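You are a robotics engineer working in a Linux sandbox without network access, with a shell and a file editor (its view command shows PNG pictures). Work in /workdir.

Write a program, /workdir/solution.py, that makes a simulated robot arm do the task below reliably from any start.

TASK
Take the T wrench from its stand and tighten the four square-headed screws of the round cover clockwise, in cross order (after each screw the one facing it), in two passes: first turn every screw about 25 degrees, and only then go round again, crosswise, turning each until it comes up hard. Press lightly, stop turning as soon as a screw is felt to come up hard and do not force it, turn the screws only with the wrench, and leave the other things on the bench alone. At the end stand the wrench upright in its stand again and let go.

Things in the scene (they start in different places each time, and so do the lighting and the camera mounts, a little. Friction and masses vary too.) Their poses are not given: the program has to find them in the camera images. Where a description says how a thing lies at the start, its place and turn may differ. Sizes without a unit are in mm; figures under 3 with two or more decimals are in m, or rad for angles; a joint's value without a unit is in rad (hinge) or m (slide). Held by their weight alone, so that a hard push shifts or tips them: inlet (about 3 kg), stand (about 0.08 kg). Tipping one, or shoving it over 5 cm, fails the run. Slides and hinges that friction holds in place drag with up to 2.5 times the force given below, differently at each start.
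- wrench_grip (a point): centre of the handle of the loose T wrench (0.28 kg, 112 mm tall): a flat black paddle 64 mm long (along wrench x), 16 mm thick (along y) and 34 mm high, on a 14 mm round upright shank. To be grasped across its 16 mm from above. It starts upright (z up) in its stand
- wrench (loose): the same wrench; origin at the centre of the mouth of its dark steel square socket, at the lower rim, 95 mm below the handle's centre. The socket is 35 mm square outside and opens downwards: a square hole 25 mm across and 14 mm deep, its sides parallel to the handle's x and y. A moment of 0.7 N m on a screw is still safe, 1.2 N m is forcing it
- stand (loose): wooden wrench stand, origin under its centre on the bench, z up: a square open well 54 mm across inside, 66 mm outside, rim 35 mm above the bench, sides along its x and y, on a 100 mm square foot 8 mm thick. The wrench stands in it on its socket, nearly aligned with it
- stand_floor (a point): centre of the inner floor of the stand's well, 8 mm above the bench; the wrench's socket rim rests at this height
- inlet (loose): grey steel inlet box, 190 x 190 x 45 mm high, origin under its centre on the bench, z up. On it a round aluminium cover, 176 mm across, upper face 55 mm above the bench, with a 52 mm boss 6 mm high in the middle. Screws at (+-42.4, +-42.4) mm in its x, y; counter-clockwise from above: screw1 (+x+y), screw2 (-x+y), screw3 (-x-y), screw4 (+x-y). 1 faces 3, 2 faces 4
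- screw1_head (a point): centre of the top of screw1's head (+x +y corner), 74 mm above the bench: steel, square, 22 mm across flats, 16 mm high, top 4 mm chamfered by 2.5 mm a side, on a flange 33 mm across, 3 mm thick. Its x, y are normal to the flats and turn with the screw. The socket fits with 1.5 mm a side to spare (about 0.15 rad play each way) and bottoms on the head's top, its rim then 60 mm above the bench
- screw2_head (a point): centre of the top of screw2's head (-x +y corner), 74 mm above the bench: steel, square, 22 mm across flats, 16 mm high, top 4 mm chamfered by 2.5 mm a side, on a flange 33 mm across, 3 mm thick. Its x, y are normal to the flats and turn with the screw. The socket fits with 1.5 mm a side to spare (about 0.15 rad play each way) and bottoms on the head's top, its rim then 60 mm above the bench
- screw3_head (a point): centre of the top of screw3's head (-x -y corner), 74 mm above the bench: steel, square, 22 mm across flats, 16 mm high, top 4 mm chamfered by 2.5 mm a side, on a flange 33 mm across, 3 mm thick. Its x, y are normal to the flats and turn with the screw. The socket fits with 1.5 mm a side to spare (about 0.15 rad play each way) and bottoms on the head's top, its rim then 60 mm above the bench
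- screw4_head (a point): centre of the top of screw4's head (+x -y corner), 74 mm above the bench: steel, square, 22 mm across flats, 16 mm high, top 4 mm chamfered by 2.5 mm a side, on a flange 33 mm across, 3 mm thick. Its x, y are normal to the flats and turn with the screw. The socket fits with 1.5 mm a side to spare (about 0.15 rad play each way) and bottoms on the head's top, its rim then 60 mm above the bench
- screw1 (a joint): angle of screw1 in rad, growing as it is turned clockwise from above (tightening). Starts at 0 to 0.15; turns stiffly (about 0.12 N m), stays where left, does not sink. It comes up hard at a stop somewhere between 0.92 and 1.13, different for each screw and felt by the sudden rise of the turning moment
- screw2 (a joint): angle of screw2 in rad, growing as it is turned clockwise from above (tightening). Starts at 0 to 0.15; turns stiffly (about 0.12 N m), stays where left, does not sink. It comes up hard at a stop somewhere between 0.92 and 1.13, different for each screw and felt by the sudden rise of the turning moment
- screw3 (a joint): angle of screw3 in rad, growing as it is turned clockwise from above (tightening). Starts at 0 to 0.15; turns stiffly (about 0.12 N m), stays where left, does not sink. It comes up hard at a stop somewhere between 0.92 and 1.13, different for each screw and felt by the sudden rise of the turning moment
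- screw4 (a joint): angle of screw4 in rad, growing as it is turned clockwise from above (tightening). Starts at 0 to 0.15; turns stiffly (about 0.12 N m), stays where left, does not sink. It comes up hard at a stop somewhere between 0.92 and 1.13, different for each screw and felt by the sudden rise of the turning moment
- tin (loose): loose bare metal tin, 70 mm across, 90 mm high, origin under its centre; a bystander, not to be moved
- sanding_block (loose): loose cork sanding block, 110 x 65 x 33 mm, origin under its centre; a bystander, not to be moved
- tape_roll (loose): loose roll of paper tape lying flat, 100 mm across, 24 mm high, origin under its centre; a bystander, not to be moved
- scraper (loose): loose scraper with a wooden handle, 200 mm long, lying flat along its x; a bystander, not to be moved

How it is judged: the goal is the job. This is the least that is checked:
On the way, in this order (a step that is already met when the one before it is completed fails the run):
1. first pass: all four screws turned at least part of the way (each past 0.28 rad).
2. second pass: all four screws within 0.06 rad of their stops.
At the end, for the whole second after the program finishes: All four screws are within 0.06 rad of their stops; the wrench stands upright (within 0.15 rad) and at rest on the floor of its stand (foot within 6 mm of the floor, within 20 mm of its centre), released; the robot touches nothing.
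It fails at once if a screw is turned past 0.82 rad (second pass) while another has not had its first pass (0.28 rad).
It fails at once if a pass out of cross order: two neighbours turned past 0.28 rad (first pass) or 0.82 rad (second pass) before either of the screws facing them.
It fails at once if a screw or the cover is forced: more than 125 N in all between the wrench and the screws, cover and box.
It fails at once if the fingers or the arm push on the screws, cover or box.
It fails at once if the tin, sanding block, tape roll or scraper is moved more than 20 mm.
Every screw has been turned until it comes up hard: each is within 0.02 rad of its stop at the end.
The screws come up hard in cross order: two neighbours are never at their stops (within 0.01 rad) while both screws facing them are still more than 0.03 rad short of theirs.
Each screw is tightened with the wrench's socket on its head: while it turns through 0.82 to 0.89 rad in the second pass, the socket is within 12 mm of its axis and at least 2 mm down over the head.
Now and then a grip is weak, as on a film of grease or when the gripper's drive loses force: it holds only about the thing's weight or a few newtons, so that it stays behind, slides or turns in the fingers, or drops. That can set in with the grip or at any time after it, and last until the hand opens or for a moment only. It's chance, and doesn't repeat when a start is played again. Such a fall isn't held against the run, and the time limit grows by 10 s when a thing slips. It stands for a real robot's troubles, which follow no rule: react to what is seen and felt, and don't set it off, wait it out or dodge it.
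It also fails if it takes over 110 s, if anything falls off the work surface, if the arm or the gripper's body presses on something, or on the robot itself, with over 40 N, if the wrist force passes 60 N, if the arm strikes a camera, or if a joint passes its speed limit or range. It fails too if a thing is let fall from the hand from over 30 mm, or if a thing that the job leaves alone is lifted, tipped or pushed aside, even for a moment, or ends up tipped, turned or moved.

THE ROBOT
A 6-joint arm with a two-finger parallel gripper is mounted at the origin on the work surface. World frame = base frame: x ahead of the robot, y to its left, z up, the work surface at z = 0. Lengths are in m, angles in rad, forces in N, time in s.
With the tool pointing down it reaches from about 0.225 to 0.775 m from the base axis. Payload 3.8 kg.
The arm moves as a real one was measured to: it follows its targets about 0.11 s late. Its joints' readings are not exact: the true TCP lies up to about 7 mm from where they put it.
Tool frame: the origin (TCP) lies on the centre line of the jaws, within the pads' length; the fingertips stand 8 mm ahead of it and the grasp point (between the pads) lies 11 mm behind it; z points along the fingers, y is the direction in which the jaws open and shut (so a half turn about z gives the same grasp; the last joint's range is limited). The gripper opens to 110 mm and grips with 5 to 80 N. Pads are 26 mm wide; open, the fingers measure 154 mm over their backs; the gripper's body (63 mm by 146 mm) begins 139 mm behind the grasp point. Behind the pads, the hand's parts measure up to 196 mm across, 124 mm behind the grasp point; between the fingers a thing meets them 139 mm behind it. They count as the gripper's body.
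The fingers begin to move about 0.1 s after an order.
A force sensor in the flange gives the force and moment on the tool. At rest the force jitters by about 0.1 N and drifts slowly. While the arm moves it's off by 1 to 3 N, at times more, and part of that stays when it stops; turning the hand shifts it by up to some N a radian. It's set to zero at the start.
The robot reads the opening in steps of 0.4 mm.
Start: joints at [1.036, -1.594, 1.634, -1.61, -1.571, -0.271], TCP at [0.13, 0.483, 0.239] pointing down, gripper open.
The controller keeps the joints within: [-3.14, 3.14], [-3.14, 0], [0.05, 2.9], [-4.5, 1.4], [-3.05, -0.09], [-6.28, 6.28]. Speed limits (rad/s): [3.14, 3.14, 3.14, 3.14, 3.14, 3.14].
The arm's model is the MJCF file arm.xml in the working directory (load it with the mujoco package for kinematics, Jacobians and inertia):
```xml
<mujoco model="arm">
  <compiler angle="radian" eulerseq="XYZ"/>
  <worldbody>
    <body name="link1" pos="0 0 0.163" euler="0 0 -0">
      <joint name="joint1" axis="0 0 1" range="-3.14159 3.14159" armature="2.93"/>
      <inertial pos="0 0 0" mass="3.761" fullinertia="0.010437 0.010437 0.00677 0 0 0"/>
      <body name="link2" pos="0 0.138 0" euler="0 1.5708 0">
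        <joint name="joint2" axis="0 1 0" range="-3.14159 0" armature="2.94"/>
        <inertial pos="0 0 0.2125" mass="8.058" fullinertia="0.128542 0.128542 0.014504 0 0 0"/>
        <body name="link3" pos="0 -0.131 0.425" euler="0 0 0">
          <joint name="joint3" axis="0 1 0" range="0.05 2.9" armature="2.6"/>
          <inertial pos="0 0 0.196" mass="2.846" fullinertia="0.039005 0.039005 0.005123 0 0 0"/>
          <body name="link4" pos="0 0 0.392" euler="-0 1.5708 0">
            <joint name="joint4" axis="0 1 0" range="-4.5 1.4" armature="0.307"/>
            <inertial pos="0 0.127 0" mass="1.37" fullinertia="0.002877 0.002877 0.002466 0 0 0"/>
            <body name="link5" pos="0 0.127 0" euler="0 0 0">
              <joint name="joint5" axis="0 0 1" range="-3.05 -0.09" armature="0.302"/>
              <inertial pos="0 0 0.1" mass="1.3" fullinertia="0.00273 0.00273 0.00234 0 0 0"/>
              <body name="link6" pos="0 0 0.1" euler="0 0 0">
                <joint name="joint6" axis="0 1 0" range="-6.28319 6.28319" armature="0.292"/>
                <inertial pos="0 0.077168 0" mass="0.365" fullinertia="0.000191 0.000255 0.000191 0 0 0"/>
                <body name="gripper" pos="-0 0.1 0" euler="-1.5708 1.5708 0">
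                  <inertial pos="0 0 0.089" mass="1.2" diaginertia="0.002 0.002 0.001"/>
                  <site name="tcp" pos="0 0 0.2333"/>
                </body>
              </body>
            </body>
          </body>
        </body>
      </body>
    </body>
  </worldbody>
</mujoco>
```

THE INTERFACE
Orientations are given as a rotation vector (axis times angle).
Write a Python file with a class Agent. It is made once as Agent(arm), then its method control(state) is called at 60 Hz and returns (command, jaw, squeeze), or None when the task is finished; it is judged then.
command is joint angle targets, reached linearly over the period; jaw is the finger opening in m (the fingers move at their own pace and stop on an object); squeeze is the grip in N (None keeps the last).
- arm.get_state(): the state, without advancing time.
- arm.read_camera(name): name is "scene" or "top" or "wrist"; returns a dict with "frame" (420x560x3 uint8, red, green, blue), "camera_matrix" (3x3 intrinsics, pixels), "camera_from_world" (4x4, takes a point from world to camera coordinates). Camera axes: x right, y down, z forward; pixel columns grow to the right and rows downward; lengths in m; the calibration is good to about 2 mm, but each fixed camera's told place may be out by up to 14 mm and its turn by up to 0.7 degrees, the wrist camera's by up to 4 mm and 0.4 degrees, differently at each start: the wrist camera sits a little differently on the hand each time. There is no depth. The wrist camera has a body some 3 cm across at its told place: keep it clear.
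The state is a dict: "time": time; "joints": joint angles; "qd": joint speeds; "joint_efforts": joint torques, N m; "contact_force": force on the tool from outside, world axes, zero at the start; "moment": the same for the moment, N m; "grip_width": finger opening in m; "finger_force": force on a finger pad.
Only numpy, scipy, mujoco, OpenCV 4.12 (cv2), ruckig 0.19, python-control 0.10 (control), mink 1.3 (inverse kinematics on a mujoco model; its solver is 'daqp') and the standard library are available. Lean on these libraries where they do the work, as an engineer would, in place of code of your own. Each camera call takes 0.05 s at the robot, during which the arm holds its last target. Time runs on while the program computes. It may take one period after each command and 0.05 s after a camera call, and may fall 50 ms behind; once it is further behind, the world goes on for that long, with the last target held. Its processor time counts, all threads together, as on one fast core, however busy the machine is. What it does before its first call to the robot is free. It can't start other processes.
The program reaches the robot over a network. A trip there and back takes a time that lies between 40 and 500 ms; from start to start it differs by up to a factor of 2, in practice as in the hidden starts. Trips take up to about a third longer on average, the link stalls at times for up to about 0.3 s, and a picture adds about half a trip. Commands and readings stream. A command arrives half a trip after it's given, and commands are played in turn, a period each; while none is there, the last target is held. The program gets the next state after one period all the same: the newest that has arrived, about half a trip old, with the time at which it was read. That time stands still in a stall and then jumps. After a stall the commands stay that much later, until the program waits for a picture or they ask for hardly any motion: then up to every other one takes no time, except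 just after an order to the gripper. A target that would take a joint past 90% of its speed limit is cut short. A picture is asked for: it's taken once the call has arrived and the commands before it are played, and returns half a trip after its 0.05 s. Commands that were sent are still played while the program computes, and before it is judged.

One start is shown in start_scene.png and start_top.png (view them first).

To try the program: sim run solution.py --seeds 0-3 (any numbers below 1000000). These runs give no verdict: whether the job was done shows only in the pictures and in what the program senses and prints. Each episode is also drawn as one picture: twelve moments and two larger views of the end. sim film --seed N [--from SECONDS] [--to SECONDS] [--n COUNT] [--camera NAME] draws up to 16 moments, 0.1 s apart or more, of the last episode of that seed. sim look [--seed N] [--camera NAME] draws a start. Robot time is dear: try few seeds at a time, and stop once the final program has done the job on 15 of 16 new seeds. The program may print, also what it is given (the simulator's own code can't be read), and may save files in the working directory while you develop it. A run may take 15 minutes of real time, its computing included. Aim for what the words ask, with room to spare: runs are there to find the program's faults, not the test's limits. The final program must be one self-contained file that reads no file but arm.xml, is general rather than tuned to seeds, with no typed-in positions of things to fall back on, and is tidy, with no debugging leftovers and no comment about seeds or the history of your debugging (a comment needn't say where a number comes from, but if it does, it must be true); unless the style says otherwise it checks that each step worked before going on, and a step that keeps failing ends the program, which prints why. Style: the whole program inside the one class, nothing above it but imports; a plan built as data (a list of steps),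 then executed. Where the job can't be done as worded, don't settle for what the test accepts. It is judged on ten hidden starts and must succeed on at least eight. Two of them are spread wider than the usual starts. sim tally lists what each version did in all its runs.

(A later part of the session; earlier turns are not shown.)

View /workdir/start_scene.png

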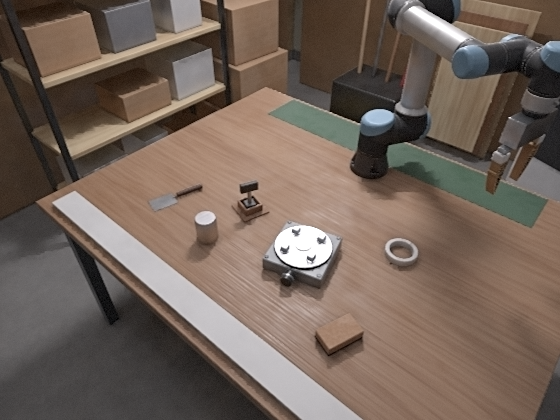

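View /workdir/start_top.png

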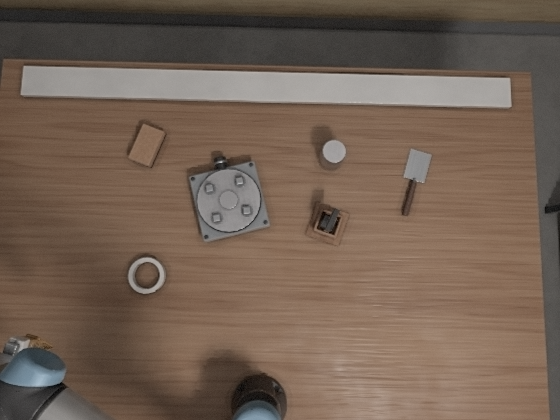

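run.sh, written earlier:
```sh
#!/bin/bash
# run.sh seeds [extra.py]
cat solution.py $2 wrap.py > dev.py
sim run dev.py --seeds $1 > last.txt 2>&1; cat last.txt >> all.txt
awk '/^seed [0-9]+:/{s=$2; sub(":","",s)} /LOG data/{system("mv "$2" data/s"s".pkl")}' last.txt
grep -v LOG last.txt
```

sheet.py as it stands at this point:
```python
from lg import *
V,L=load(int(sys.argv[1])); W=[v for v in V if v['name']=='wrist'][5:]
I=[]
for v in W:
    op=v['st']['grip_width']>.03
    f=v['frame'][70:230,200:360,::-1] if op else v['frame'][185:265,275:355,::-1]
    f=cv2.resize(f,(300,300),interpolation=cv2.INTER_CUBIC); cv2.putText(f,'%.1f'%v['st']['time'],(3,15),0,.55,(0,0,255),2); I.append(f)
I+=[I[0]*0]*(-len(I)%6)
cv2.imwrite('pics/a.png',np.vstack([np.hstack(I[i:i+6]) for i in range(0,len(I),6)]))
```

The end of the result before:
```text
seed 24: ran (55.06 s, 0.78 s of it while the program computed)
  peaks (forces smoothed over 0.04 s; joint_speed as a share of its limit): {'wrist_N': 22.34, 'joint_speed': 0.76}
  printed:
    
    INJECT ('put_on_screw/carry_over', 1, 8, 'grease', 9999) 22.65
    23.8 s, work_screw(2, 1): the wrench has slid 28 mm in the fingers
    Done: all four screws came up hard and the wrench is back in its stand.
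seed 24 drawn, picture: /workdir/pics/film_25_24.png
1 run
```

```bash
cd /workdir; sim run solution.py --seeds 100-103 | tee fin.txt
```

```text
seed 100: ran (76.4 s, 0.23 s of it while the program computed)
  peaks (forces smoothed over 0.04 s; joint_speed as a share of its limit): {'wrist_N': 13.55, 'joint_speed': 0.75}
  printed:
    44.5 s: a screw came up hard at about 1.07 rad, its moment rising from 0.12 to 0.27 N m.
    52.5 s: a screw came up hard at about 1.15 rad, its moment rising from 0.25 to 0.39 N m.
    60.1 s: a screw came up hard at about 1.05 rad, its moment rising from 0.26 to 0.41 N m.
    66.7 s: a screw came up hard at about 0.99 rad, its moment rising from 0.24 to 0.39 N m.
    Done: all four screws came up hard and the wrench is back in its stand.
seed 101: ran (79.3 s, 0.26 s of it while the program computed)
  peaks (forces smoothed over 0.04 s; joint_speed as a share of its limit): {'wrist_N': 17.93, 'joint_speed': 0.76}
  printed:
    45.3 s: a screw came up hard at about 1.01 rad, its moment rising from 0.25 to 0.39 N m.
    53.2 s: a screw came up hard at about 1.05 rad, its moment rising from 0.34 to 0.49 N m.
    60.7 s: a screw came up hard at about 1.07 rad, its moment rising from 0.12 to 0.26 N m.
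    69.7 s: a screw came up hard at about 1.14 rad, its moment rising from 0.27 to 0.41 N m.
    Done: all four screws came up hard and the wrench is back in its stand.
seed 102: ran (75.01 s, 0.33 s of it while the program computed)
  peaks (forces smoothed over 0.04 s; joint_speed as a share of its limit): {'wrist_N': 16.43, 'joint_speed': 0.76}
  printed:
    44.3 s: a screw came up hard at about 1.10 rad, its moment rising from 0.29 to 0.44 N m.
    52.4 s: a screw came up hard at about 1.15 rad, its moment rising from 0.28 to 0.43 N m.
    59.5 s: a screw came up hard at about 1.04 rad, its moment rising from 0.25 to 0.39 N m.
    66.0 s: a screw came up hard at about 0.99 rad, its moment rising from 0.20 to 0.35 N m.
    Done: all four screws came up hard and the wrench is back in its stand.
seed 103: ran (78.79 s, 0.28 s of it while the program computed)
  peaks (forces smoothed over 0.04 s; joint_speed as a share of its limit): {'wrist_N': 13.26, 'joint_speed': 0.75}
  printed:
    45.0 s: a screw came up hard at about 0.98 rad, its moment rising from 0.13 to 0.27 N m.
    52.2 s: a screw came up hard at about 1.03 rad, its moment rising from 0.19 to 0.33 N m.
    60.3 s: a screw came up hard at about 1.11 rad, its moment rising from 0.27 to 0.42 N m.
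    68.9 s: a screw came up hard at about 1.15 rad, its moment rising from 0.19 to 0.33 N m.
    Done: all four screws came up hard and the wrench is back in its stand.
seed 100 drawn, picture: /workdir/pics/film_29_100.png
seed 101 drawn, picture: /workdir/pics/film_29_101.png
seed 102 drawn, picture: /workdir/pics/film_29_102.png
seed 103 drawn, picture: /workdir/pics/film_29_103.png
4 run
```

```bash
cd /workdir; sim run solution.py --seeds 104-109 | tee -a fin.txt
```

View /workdir/pics/film_29_101.png

```text
seed 104: ran (81.21 s, 0.35 s of it while the program computed)
  peaks (forces smoothed over 0.04 s; joint_speed as a share of its limit): {'wrist_N': 18.82, 'joint_speed': 0.76}
  printed:
    47.4 s: a screw came up hard at about 1.10 rad, its moment rising from 0.26 to 0.41 N m.
    56.1 s: a screw came up hard at about 1.13 rad, its moment rising from 0.12 to 0.28 N m.
    63.4 s: a screw came up hard at about 1.02 rad, its moment rising from 0.13 to 0.28 N m.
    71.2 s: a screw came up hard at about 1.00 rad, its moment rising from 0.29 to 0.43 N m.
    Done: all four screws came up hard and the wrench is back in its stand.
seed 105: ran (76.76 s, 0.34 s of it while the program computed)
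  peaks (forces smoothed over 0.04 s; joint_speed as a share of its limit): {'wrist_N': 14.68, 'joint_speed': 0.76}
  printed:
    45.3 s: a screw came up hard at about 1.07 rad, its moment rising from 0.14 to 0.28 N m.
    53.4 s: a screw came up hard at about 1.14 rad, its moment rising from 0.26 to 0.41 N m.
    60.6 s: a screw came up hard at about 1.04 rad, its moment rising from 0.23 to 0.37 N m.
    66.9 s: a screw came up hard at about 0.98 rad, its moment rising from 0.13 to 0.27 N m.
    Done: all four screws came up hard and the wrench is back in its stand.
seed 106: ran (83.46 s, 0.28 s of it while the program computed)
  peaks (forces smoothed over 0.04 s; joint_speed as a share of its limit): {'wrist_N': 12.59, 'joint_speed': 0.74}
  printed:
    48.7 s: a screw came up hard at about 1.07 rad, its moment rising from 0.14 to 0.28 N m.
    57.5 s: a screw came up hard at about 1.13 rad, its moment rising from 0.13 to 0.27 N m.
    65.4 s: a screw came up hard at about 1.03 rad, its moment rising from 0.12 to 0.27 N m.
    73.2 s: a screw came up hard at about 1.00 rad, its moment rising from 0.25 to 0.40 N m.
    Done: all four screws came up hard and the wrench is back in its stand.
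seed 107: ran (80.6 s, 0.24 s of it while the program computed)
  peaks (forces smoothed over 0.04 s; joint_speed as a share of its limit): {'wrist_N': 11.81, 'joint_speed': 0.75}
  printed:
    46.0 s: a screw came up hard at about 1.00 rad, its moment rising from 0.24 to 0.39 N m.
    54.2 s: a screw came up hard at about 1.05 rad, its moment rising from 0.32 to 0.46 N m.
    62.4 s: a screw came up hard at about 1.08 rad, its moment rising from 0.17 to 0.32 N m.
    70.7 s: a screw came up hard at about 1.14 rad, its moment rising from 0.21 to 0.36 N m.
    Done: all four screws came up hard and the wrench is back in its stand.
seed 108: ran (84.24 s, 0.3 s of it while the program computed)
  peaks (forces smoothed over 0.04 s; joint_speed as a share of its limit): {'wrist_N': 16.32, 'joint_speed': 0.74}
  printed:
    48.6 s: a screw came up hard at about 1.09 rad, its moment rising from 0.20 to 0.35 N m.
    58.1 s: a screw came up hard at about 1.14 rad, its moment rising from 0.22 to 0.36 N m.
    66.8 s: a screw came up hard at about 1.06 rad, its moment rising from 0.28 to 0.43 N m.
    74.2 s: a screw came up hard at about 0.98 rad, its moment rising from 0.14 to 0.29 N m.
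    Done: all four screws came up hard and the wrench is back in its stand.
seed 109: ran (86.35 s, 0.36 s of it while the program computed)
  peaks (forces smoothed over 0.04 s; joint_speed as a share of its limit): {'wrist_N': 22.57, 'joint_speed': 0.77}
  printed:
    49.8 s: a screw came up hard at about 1.09 rad, its moment rising from 0.23 to 0.37 N m.
    60.2 s: a screw came up hard at about 1.14 rad, its moment rising from 0.29 to 0.44 N m.
    68.3 s: a screw came up hard at about 1.03 rad, its moment rising from 0.20 to 0.35 N m.
    75.8 s: a screw came up hard at about 0.99 rad, its moment rising from 0.17 to 0.31 N m.
    Done: all four screws came up hard and the wrench is back in its stand.
seed 104 drawn, picture: /workdir/pics/film_35_104.png
seed 105 drawn, picture: /workdir/pics/film_35_105.png
seed 106 drawn, picture: /workdir/pics/film_35_106.png
seed 107 drawn, picture: /workdir/pics/film_35_107.png
seed 108 drawn, picture: /workdir/pics/film_35_108.png
seed 109 drawn, picture: /workdir/pics/film_35_109.png
6 run
```

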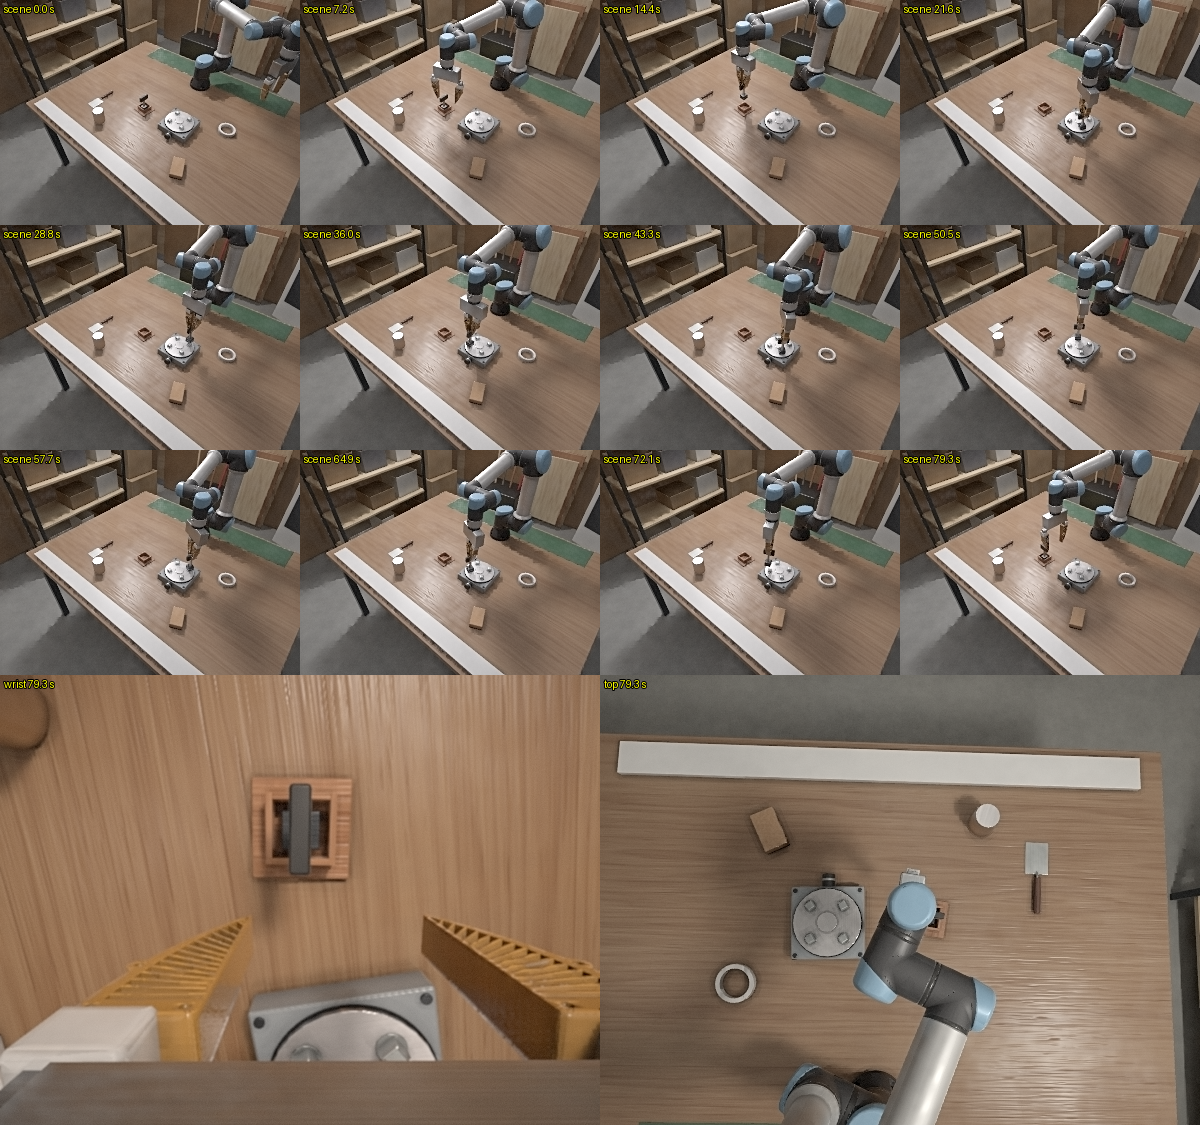

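```bash
cd /workdir; sim run solution.py --seeds 110-115 | tee -a fin.txt; sed -n '/---- motion and force/,$p' solution.py
```

```text
seed 110: ran (81.73 s, 0.3 s of it while the program computed)
  peaks (forces smoothed over 0.04 s; joint_speed as a share of its limit): {'wrist_N': 17.66, 'joint_speed': 0.76}
  printed:
    47.2 s: a screw came up hard at about 0.98 rad, its moment rising from 0.12 to 0.27 N m.
    55.0 s: a screw came up hard at about 1.04 rad, its moment rising from 0.23 to 0.37 N m.
    63.5 s: a screw came up hard at about 1.10 rad, its moment rising from 0.27 to 0.41 N m.
    71.9 s: a screw came up hard at about 1.14 rad, its moment rising from 0.14 to 0.30 N m.
    Done: all four screws came up hard and the wrench is back in its stand.
seed 111: ran (76.47 s, 0.31 s of it while the program computed)
  peaks (forces smoothed over 0.04 s; joint_speed as a share of its limit): {'wrist_N': 13.4, 'joint_speed': 0.75}
  printed:
    44.0 s: a screw came up hard at about 1.00 rad, its moment rising from 0.28 to 0.42 N m.
    51.2 s: a screw came up hard at about 1.04 rad, its moment rising from 0.24 to 0.40 N m.
    59.2 s: a screw came up hard at about 1.10 rad, its moment rising from 0.29 to 0.43 N m.
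    66.7 s: a screw came up hard at about 1.13 rad, its moment rising from 0.14 to 0.29 N m.
    Done: all four screws came up hard and the wrench is back in its stand.
seed 112: ran (81.73 s, 0.34 s of it while the program computed)
  peaks (forces smoothed over 0.04 s; joint_speed as a share of its limit): {'wrist_N': 16.45, 'joint_speed': 0.75}
  printed:
    48.0 s: a screw came up hard at about 0.98 rad, its moment rising from 0.20 to 0.34 N m.
    55.4 s: a screw came up hard at about 1.02 rad, its moment rising from 0.12 to 0.26 N m.
    63.1 s: a screw came up hard at about 1.08 rad, its moment rising from 0.16 to 0.30 N m.
    71.2 s: a screw came up hard at about 1.12 rad, its moment rising from 0.16 to 0.30 N m.
    Done: all four screws came up hard and the wrench is back in its stand.
seed 113: ran (84.78 s, 0.24 s of it while the program computed)
  peaks (forces smoothed over 0.04 s; joint_speed as a share of its limit): {'wrist_N': 4.72, 'joint_speed': 0.75}
  printed:
    47.7 s: a screw came up hard at about 1.04 rad, its moment rising from 0.22 to 0.36 N m.
    57.5 s: a screw came up hard at about 1.09 rad, its moment rising from 0.29 to 0.44 N m.
    65.9 s: a screw came up hard at about 1.11 rad, its moment rising from 0.16 to 0.31 N m.
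    75.3 s: a screw came up hard at about 1.20 rad, its moment rising from 0.21 to 0.36 N m.
    Done: all four screws came up hard and the wrench is back in its stand.
seed 114: ran (86.09 s, 0.28 s of it while the program computed)
  peaks (forces smoothed over 0.04 s; joint_speed as a share of its limit): {'wrist_N': 21.7, 'joint_speed': 0.77}
  printed:
    48.6 s: a screw came up hard at about 0.99 rad, its moment rising from 0.22 to 0.36 N m.
    56.9 s: a screw came up hard at about 1.05 rad, its moment rising from 0.19 to 0.34 N m.
    66.1 s: a screw came up hard at about 1.10 rad, its moment rising from 0.25 to 0.39 N m.
    76.1 s: a screw came up hard at about 1.15 rad, its moment rising from 0.27 to 0.41 N m.
    Done: all four screws came up hard and the wrench is back in its stand.
seed 115: ran (86.07 s, 0.33 s of it while the program computed)
  peaks (forces smoothed over 0.04 s; joint_speed as a share of its limit): {'wrist_N': 20.67, 'joint_speed': 0.77}
  printed:
    49.6 s: a screw came up hard at about 0.99 rad, its moment rising from 0.23 to 0.37 N m.
    57.8 s: a screw came up hard at about 1.03 rad, its moment rising from 0.17 to 0.31 N m.
    66.7 s: a screw came up hard at about 1.10 rad, its moment rising from 0.24 to 0.39 N m.
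    75.4 s: a screw came up hard at about 1.13 rad, its moment rising from 0.15 to 0.30 N m.
    Done: all four screws came up hard and the wrench is back in its stand.
seed 110 drawn, picture: /workdir/pics/film_41_110.png
seed 111 drawn, picture: /workdir/pics/film_41_111.png
seed 112 drawn, picture: /workdir/pics/film_41_112.png
seed 113 drawn, picture: /workdir/pics/film_41_113.png
seed 114 drawn, picture: /workdir/pics/film_41_114.png
seed 115 drawn, picture: /workdir/pics/film_41_115.png
6 run
    # ---- motion and force ----

    def move(self, goal, speed=.4, turn=2.2):
        job = ruckig.InputParameter(4)
        job.current_position, job.target_position = list(self.pose), list(goal)
        job.max_velocity = [speed] * 3 + [turn]
        job.max_acceleration = [1.] * 3 + [6.]
        job.max_jerk = [8.] * 3 + [50.]
        job.synchronization = ruckig.Synchronization.Phase
        path = ruckig.Trajectory(4)
        ruckig.Ruckig(4).calculate(job, path)
        for t in np.arange(self.DT, path.duration + self.DT, self.DT):
            self.pose = np.array(path.at_time(min(t, path.duration))[0])
            yield

    def raise_to(self, rim, speed=.2):
        yield from self.move([*self.pose[:2], self.inlet[2, 3] + rim + self.rim_to_tcp, self.pose[3]], speed)

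    def lower(self, z, lead):
        """Goes down to z with the target at most `lead` below the last reading; True on a touch."""
        for _ in range(round(8 / self.DT)):
            if self.push() > 4:
                return True
            if self.measured[2] < z + .001:
                break
            self.pose[2] = min(self.pose[2], max(self.pose[2] - .03 * self.DT, self.measured[2] - lead, z))
            yield
        return False

    def wait(self, seconds):
        for _ in range(round(seconds / self.DT)):
            yield

    def until(self, condition, timeout):
        for _ in range(round(timeout / self.DT)):
            if condition():
                return
            yield

    def tare(self):
        yield from self.wait(.1)
        self.zero = np.mean(self.loads[-6:], 0)

    def push(self):
        """Upward force on the tool since the last tare."""
        return np.mean(self.loads[-3:], 0)[0] - self.zero[0]

    def moment(self):
        """Moment resisting a clockwise turn since the last tare."""
        return np.mean(self.loads[-3:], 0)[1] - self.zero[1]

    # ---- geometry ----

    def tool_frame(self, joints):
        self.data.qpos[:] = joints
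        mujoco.mj_kinematics(self.model, self.data)
        T = np.eye(4)
        T[:3, :3], T[:3, 3] = self.data.site_xmat[0].reshape(3, 3), self.data.site_xpos[0]
        return T

    def beside(self, xy, offset, z, yaw):
        """A viewing pose: `offset` from xy in the hand's own directions, kept within easy reach."""
        place = (self.upright(*xy, z, yaw) @ [*offset, 0, 1])[:2]
        radius = np.hypot(*place)
        return np.r_[place * np.clip(radius, .25, .76) / radius, z, yaw]

    @staticmethod
    def nearest(angle, to, period):
        return angle + period * round((to - angle) / period)

    @staticmethod
    def pose_of(T):
        return np.r_[T[:3, 3], np.arctan2(T[1, 0], T[0, 0])]

    @staticmethod
    def upright(x, y, z, yaw):
        c, s = np.cos(yaw), np.sin(yaw)
        return np.array([[c, -s, 0, x], [s, c, 0, y], [0, 0, 1, z], [0, 0, 0, 1.]])

    @staticmethod
    def frame(shift_and_turn):
        T = np.eye(4)
        T[:3, 3], T[:3, :3] = shift_and_turn[:3], cv2.Rodrigues(shift_and_turn[3:])[0]
        return T

    # ---- vision ----
    # An edge model has one row per sample: point (3), outward normal (3), picture channel, and
    # the sign of that channel's change outwards (0 if it may be either).

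    @staticmethod
    def rect(a, b, z, channel, sign, n):
        t, one = np.linspace(-.8, .8, n), np.ones(n)
        xy = np.vstack([np.c_[one * a, t * b], np.c_[-one * a, t * b], np.c_[t * a, one * b], np.c_[t * a, -one * b]])
        normals = np.repeat([[1, 0], [-1, 0], [0, 1], [0, -1]], n, 0)
        return np.c_[xy, np.full(4 * n, z), normals, np.tile([0, channel, sign], (4 * n, 1))]

    def line(self, start, end, normal, n=8):
        """An edge of the dark top of the wrench's handle."""
        return np.c_[np.linspace(start, end, n), np.full(n, .111), np.tile([*normal, 0, self.BRIGHT, 1], (n, 1))]

    @staticmethod
    def circle(radius, z, channel, sign, n=48):
        turn = np.arange(n) * 2 * np.pi / n
        normals = np.c_[np.cos(turn), np.sin(turn)]
        return np.c_[radius * normals, np.full(n, z), normals, np.tile([0, channel, sign], (n, 1))]

    def find_roughly(self, shot):
        """From the top camera: the inlet as a large grey patch, the wrench as a dark spot amid wood."""
        step = .003
        X, Y = np.meshgrid(np.arange(0, .95, step), np.arange(-.9, .9, step), indexing="ij")
        pixels = self.project(shot, np.eye(4), np.dstack([X, Y, np.full_like(X, .045)]), np.eye(4))
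        plan = cv2.remap(shot["frame"], pixels.astype(np.float32), None, cv2.INTER_LINEAR).astype(np.float32)
        light = plan.mean(2)
        seen = light > 0
        warm = (plan[..., 0] - plan[..., 2]) / (3 * light + 10)
        warm, light = warm / np.median(warm[seen]), light / np.median(light[seen])
        grey = np.clip(2 - 3 * warm, 0, 1)
        dark = np.clip(3 - 3 * light, 0, 1) * np.clip(2 - 2 * warm, 0, 1)

        def ring(values, inner, outer):
            n = int(outer / step)
            r = np.hypot(*np.mgrid[-n:n + 1, -n:n + 1]) * step
            kernel = ((r >= inner) & (r <= outer)).astype(np.float32)
            return cv2.filter2D(values.astype(np.float32), -1, kernel / kernel.sum())

        usable = (np.hypot(X, Y) > .22) & (np.hypot(X, Y) < .8) & (ring(seen, 0, .08) > .99)
        inlet = (ring(grey * (light > .5), 0, .095) - ring(grey, .135, .16)) * usable
        i = inlet.argmax()
        usable &= np.hypot(X - X.flat[i], Y - Y.flat[i]) > .14
        stand = ring(dark, 0, .027) * np.clip(1 - 2 * ring(grey, .05, .075), 0, 1) * usable
        j = stand.argmax()
        self.require(inlet.flat[i] > .4 and stand.flat[j] > .1, "the inlet and the stand are not both in sight")
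        return np.array([X.flat[i], Y.flat[i]]), np.array([X.flat[j], Y.flat[j]])

    def look(self, pause=.25):
        """A wrist picture as brightness and warmth of colour; "image" has the hand blanked out."""
        yield from self.wait(pause)
        return self.prepare(self.arm.read_camera("wrist"))

    def prepare(self, view):
        rgb = cv2.GaussianBlur(view["frame"].astype(np.float32), (0, 0), .6)
        total = rgb.sum(2) + 30
        whole = np.dstack([total / np.median(total[::4, ::4]), 6 * (rgb[..., 0] - rgb[..., 2]) / total])
        if self.told_mount is None:  # the first view is taken at rest
            self.told_mount = view["camera_from_world"] @ self.upright(*self.pose)
        hand = np.linalg.inv(view["camera_from_world"]) @ self.told_mount
        half = self.state["grip_width"] / 2
        parts = [[(x, side * (half + y), z) for z, ys in ((-.012, (-.004, .008)), (.12, (-.004, .05)))
                  for x in (-.018, .018) for y in ys] for side in (-1, 1)]
        if self.holding:
            parts.append([(x, y, z) for z, a, b in ((-.086, .021, .021), (.03, .035, .011))
                          for x in (-a, a) for y in (-b, b)])
        hidden = np.zeros(total.shape, np.uint8)
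        hidden[345:] = 1  # the gripper's body
        for part in parts:
            cv2.fillConvexPoly(hidden, cv2.convexHull(self.project(view, hand, np.array(part)).astype(np.int32)), 1)
        return dict(view, hand=hand, whole=whole, image=np.where(hidden[..., None], np.float32(np.nan), whole))

    def project(self, view, T, points, fix=None):
        fix = self.mount_fix if fix is None else fix
        M = view["camera_matrix"] @ (fix @ view["camera_from_world"] @ T)[..., :3, :]
        rays = points @ np.swapaxes(M[..., :3], -1, -2) + M[..., None, :, 3]
        return rays[..., :2] / rays[..., 2:]

    def sample(self, view, T, points, edges):
        pixels = self.project(view, T, points).astype(np.float32)
        values = cv2.remap(view["image"], pixels, None, cv2.INTER_LINEAR, borderValue=(np.nan, np.nan))
        return np.where(edges[:, 6] == self.BRIGHT, values[..., 0], values[..., 1])

    @staticmethod
    def signed(change, edges):
        return np.where(edges[:, 7] == 0, abs(change), change * edges[:, 7])

    def search(self, views, edges, around, reach, step, turns, full_contrast=.3):
        """The upright pose, on a grid about `around`, with most contrast across the model's edges."""
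        shifts = np.arange(-reach, reach + 1e-9, step)
        poses = np.array(np.meshgrid(shifts, shifts, 0, turns)).reshape(4, -1).T + around
        T = np.tile(np.eye(4), (len(poses), 1, 1))
        T[:, :3, 3] = poses[:, :3]
        T[:, 0, 0] = T[:, 1, 1] = np.cos(poses[:, 3])
        T[:, 1, 0], T[:, 0, 1] = np.sin(poses[:, 3]), -np.sin(poses[:, 3])
        across = max(.7 * step, .0008) * edges[:, 3:6]
        score = 0
        for view in views:
            outer, inner = (self.sample(view, T, edges[:, :3] + side * across, edges) for side in (1, -1))
            score = score + np.clip(self.signed(np.nan_to_num(outer - inner), edges) / full_contrast, -1, 1).mean(1)
        return poses[score.argmax()], score.max() / len(views)

    def match(self, view, edges, T, reach):
        """The strongest edge within `reach` of each sample: model points, pixels, picture normals."""
        step = .0004
        along = np.arange(-reach, reach + 1e-9, step)
        profile = self.sample(view, T, edges[:, :3] + along[:, None, None] * edges[:, 3:6], edges)
        slope = self.signed(profile[2:] - profile[:-2], edges)
        good = np.isfinite(slope).all(0)
        slope = np.nan_to_num(slope)
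        i, j = slope.argmax(0), np.arange(len(edges))
        good &= (i > 0) & (i < len(slope) - 1) & (slope[i, j] > .03)
        i, j, edges = i[good], j[good], edges[good]
        a, b, c = slope[i - 1, j], slope[i, j], slope[i + 1, j]
        offset = along[i + 1] + step * (a - c) / (2 * np.minimum(a - 2 * b + c, -1e-9))
        found = edges[:, :3] + offset[:, None] * edges[:, 3:6]
        pixels = self.project(view, T, found)
        tangents = self.project(view, T, found + .001 * np.cross([0, 0, 1], edges[:, 3:6])) - pixels
        normals = tangents[:, ::-1] * [1, -1] / np.linalg.norm(tangents, axis=1, keepdims=True)
        return edges[:, :3], pixels, normals

    def fit(self, views, edges, T, freedom, reaches, calibrate=False):
        """Refines the pose T, and if asked the camera's mount, on the model's edges. `freedom` is the
        doubt about height and tilt. Returns the pose and the share of samples within a pixel."""
        height, tilt = freedom
        doubt = np.array([.01, .01, height, tilt, tilt, .1] + [.003, .003, .003, .003, .003, .02] * calibrate)

        def unpack(x):
            change = x * doubt
            return T @ self.frame(change[:6]), self.frame(change[6:]) if calibrate else self.mount_fix

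        def residuals(x):
            pose, fix = unpack(x)
            return np.concatenate([((self.project(view, pose, points, fix) - pixels) * normals).sum(1)
                                   for view, (points, pixels, normals) in zip(views, matches)] + [.5 * x])

        x, pose = np.zeros(len(doubt)), T
        for reach in reaches:
            matches = [self.match(view, edges, pose, reach) for view in views]
            x = least_squares(residuals, x, loss="soft_l1", f_scale=.4, max_nfev=12).x
            pose, self.mount_fix = unpack(x)
        return pose, (abs(residuals(x)[:-len(x)]) < 1).sum() / (len(edges) * len(views))

    def refit_inlet(self, view):
        """Follows the box if it has shifted on the bench."""
        inlet, share = self.fit([view], self.inlet_edges, self.inlet, (0, 0), (.008, .004, .002))
        if share > .25:
            self.inlet = inlet

    def read_angle(self, views, k, expected, spread):
        """Angle of screw k: how far its head is turned clockwise from square with the box."""
        yaw = self.pose_of(self.inlet)[3]
        foot = (self.inlet @ [*self.SCREW_XY[k], self.HEAD_TOP, 1])[:3] - [0, 0, self.HEAD_TOP]
        head, _ = self.search(views, self.head_edges, [*foot, yaw - expected], .0005, .0005,
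                              np.arange(-spread, spread, .015), .2)
        return yaw - head[3]
```

```bash
cd /workdir; python -c "
import cv2,glob,numpy as np
I=[]
for s in range(100,116):
    f=cv2.imread(glob.glob(f'pics/film_*_{s}.png')[0]); a=f[745:905,220:380]; b=f[780:1020,690:1090]
    t=np.hstack([cv2.resize(a,(240,240)),b]); cv2.putText(t,str(s),(3,18),0,.6,(0,0,255),2); I.append(t)
I+=[I[0]*0]*2
cv2.imwrite('pics/a.png',np.vstack([np.hstack(I[i:i+3]) for i in range(0,18,3)]))"; sim film --seed 113 --from 12 --to 82 --n 16 --camera wrist; sim tally
```

View /workdir/pics/a.png

```text
picture: /workdir/pics/part_2_113.png
versions 1-5: 8 runs
version 6, dev.py: 4 runs, on seeds 14-17; peak wrist force 33 N, highest fall 0 mm, largest shift of a thing to be left alone 0 mm
version 7, dev.py: 4 runs, on seeds 18-21; peak wrist force 16 N, highest fall 0 mm, largest shift of a thing to be left alone 0 mm
version 8, dev.py: 1 runs, on seeds 22; peak wrist force 11 N, highest fall 15 mm, largest shift of a thing to be left alone 0 mm
version 9, dev.py: 1 runs, on seeds 23; peak wrist force 21 N, highest fall 0 mm, largest shift of a thing to be left alone 0 mm
version 10, dev.py: 1 runs, on seeds 24; peak wrist force 23 N, highest fall 1 mm, largest shift of a thing to be left alone 0 mm
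version 11, dev.py: 1 runs, on seeds 25; peak wrist force 4 N, highest fall 33 mm, largest shift of a thing to be left alone 0 mm
version 12, dev.py: 1 runs, on seeds 24; peak wrist force 12 N, highest fall 0 mm, largest shift of a thing to be left alone 0 mm
version 13, dev.py: 1 runs, on seeds 23; peak wrist force 17 N, highest fall 0 mm, largest shift of a thing to be left alone 0 mm
version 14, dev.py: 1 runs, on seeds 24; peak wrist force 21 N, highest fall 0 mm, largest shift of a thing to be left alone 0 mm
version 15, dev.py: 1 runs, on seeds 26; peak wrist force 15 N, highest fall 0 mm, largest shift of a thing to be left alone 0 mm
version 16, dev.py: 1 runs, on seeds 24; peak wrist force 22 N, highest fall 0 mm, largest shift of a thing to be left alone 0 mm
version 17, solution.py as it stands: 16 runs, on seeds 100-115; peak wrist force 23 N, highest fall 0 mm, largest shift of a thing to be left alone 0 mm
```

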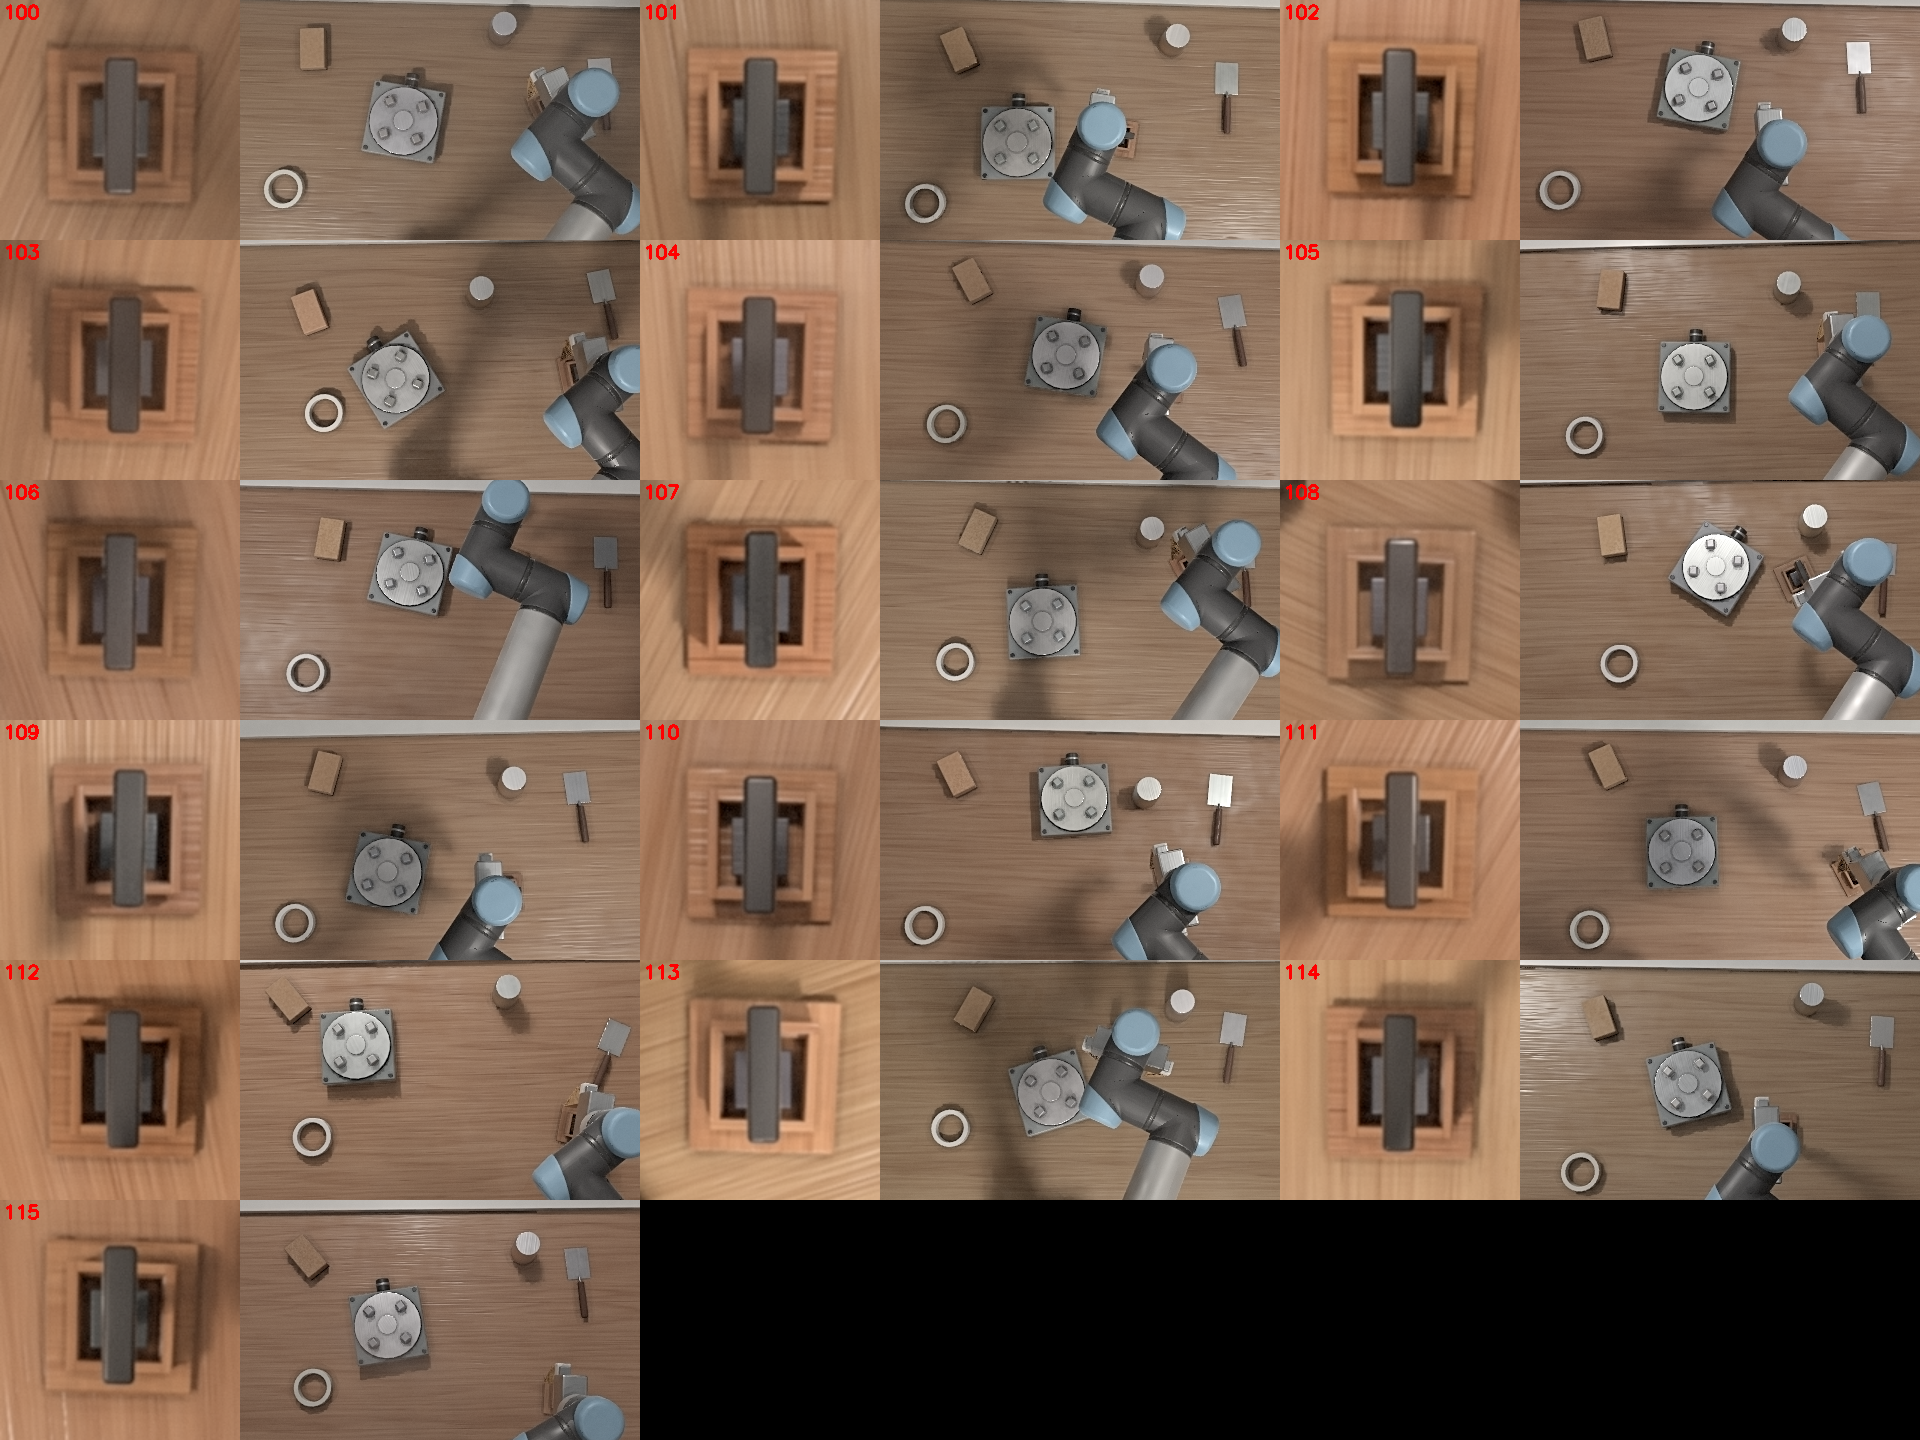

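View /workdir/pics/part_2_113.png

```bash
cd /workdir; mkdir -p dev_tools; mv t[2-9].py e[1-4].py ed.py edit.py inject.py wrap.py dev.py run.sh lg.py sheet.py audit.py vis.py coarse.py k.py head1.py probe?.py *.txt data dev_tools/; rm -rf __pycache__; ls; grep -n -i -E "dbg|seed|debug" solution.py; sim tally | tail -1
```

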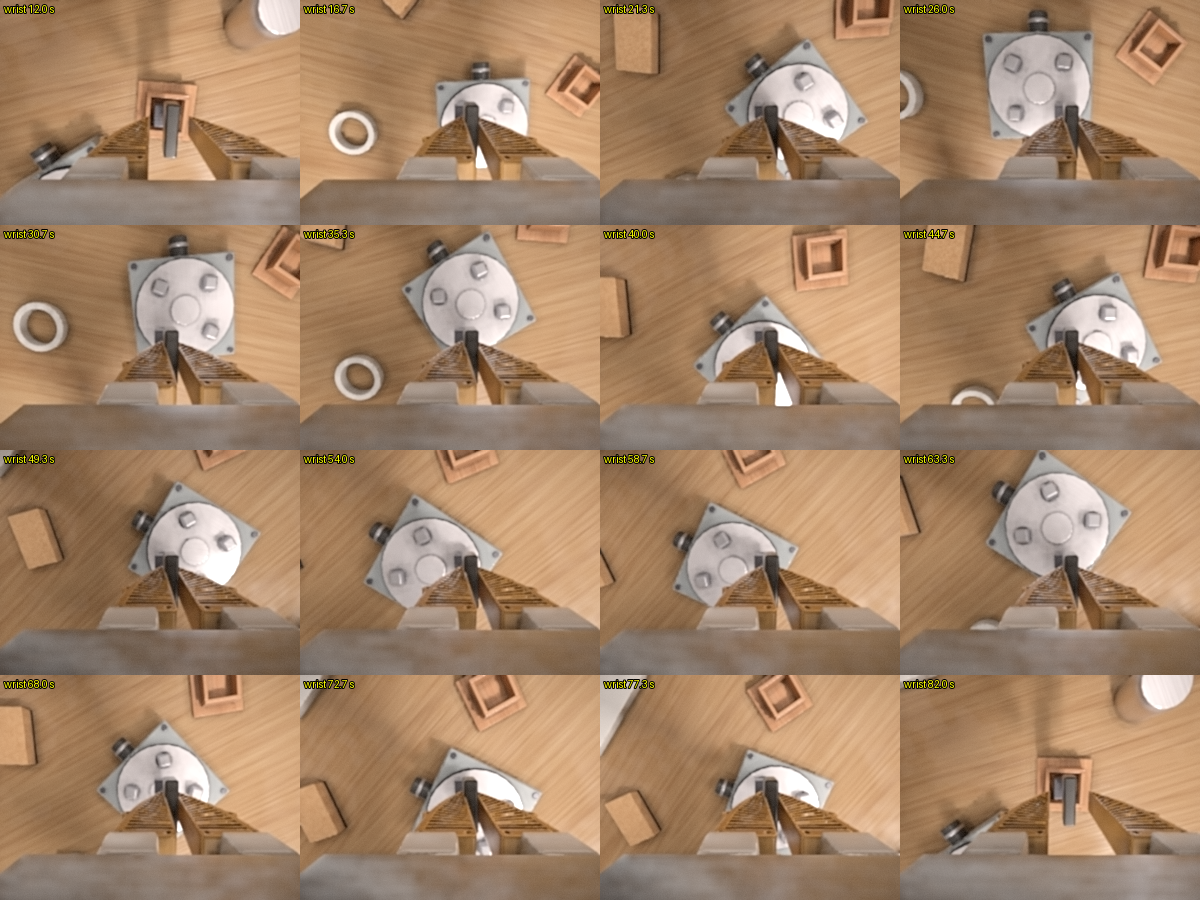

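```text
arm.xml
dev_tools
pics
solution.py
start_scene.png
start_top.png
version 17, solution.py as it stands: 16 runs, on seeds 100-115; peak wrist force 23 N, highest fall 0 mm, largest shift of a thing to be left alone 0 mm
```

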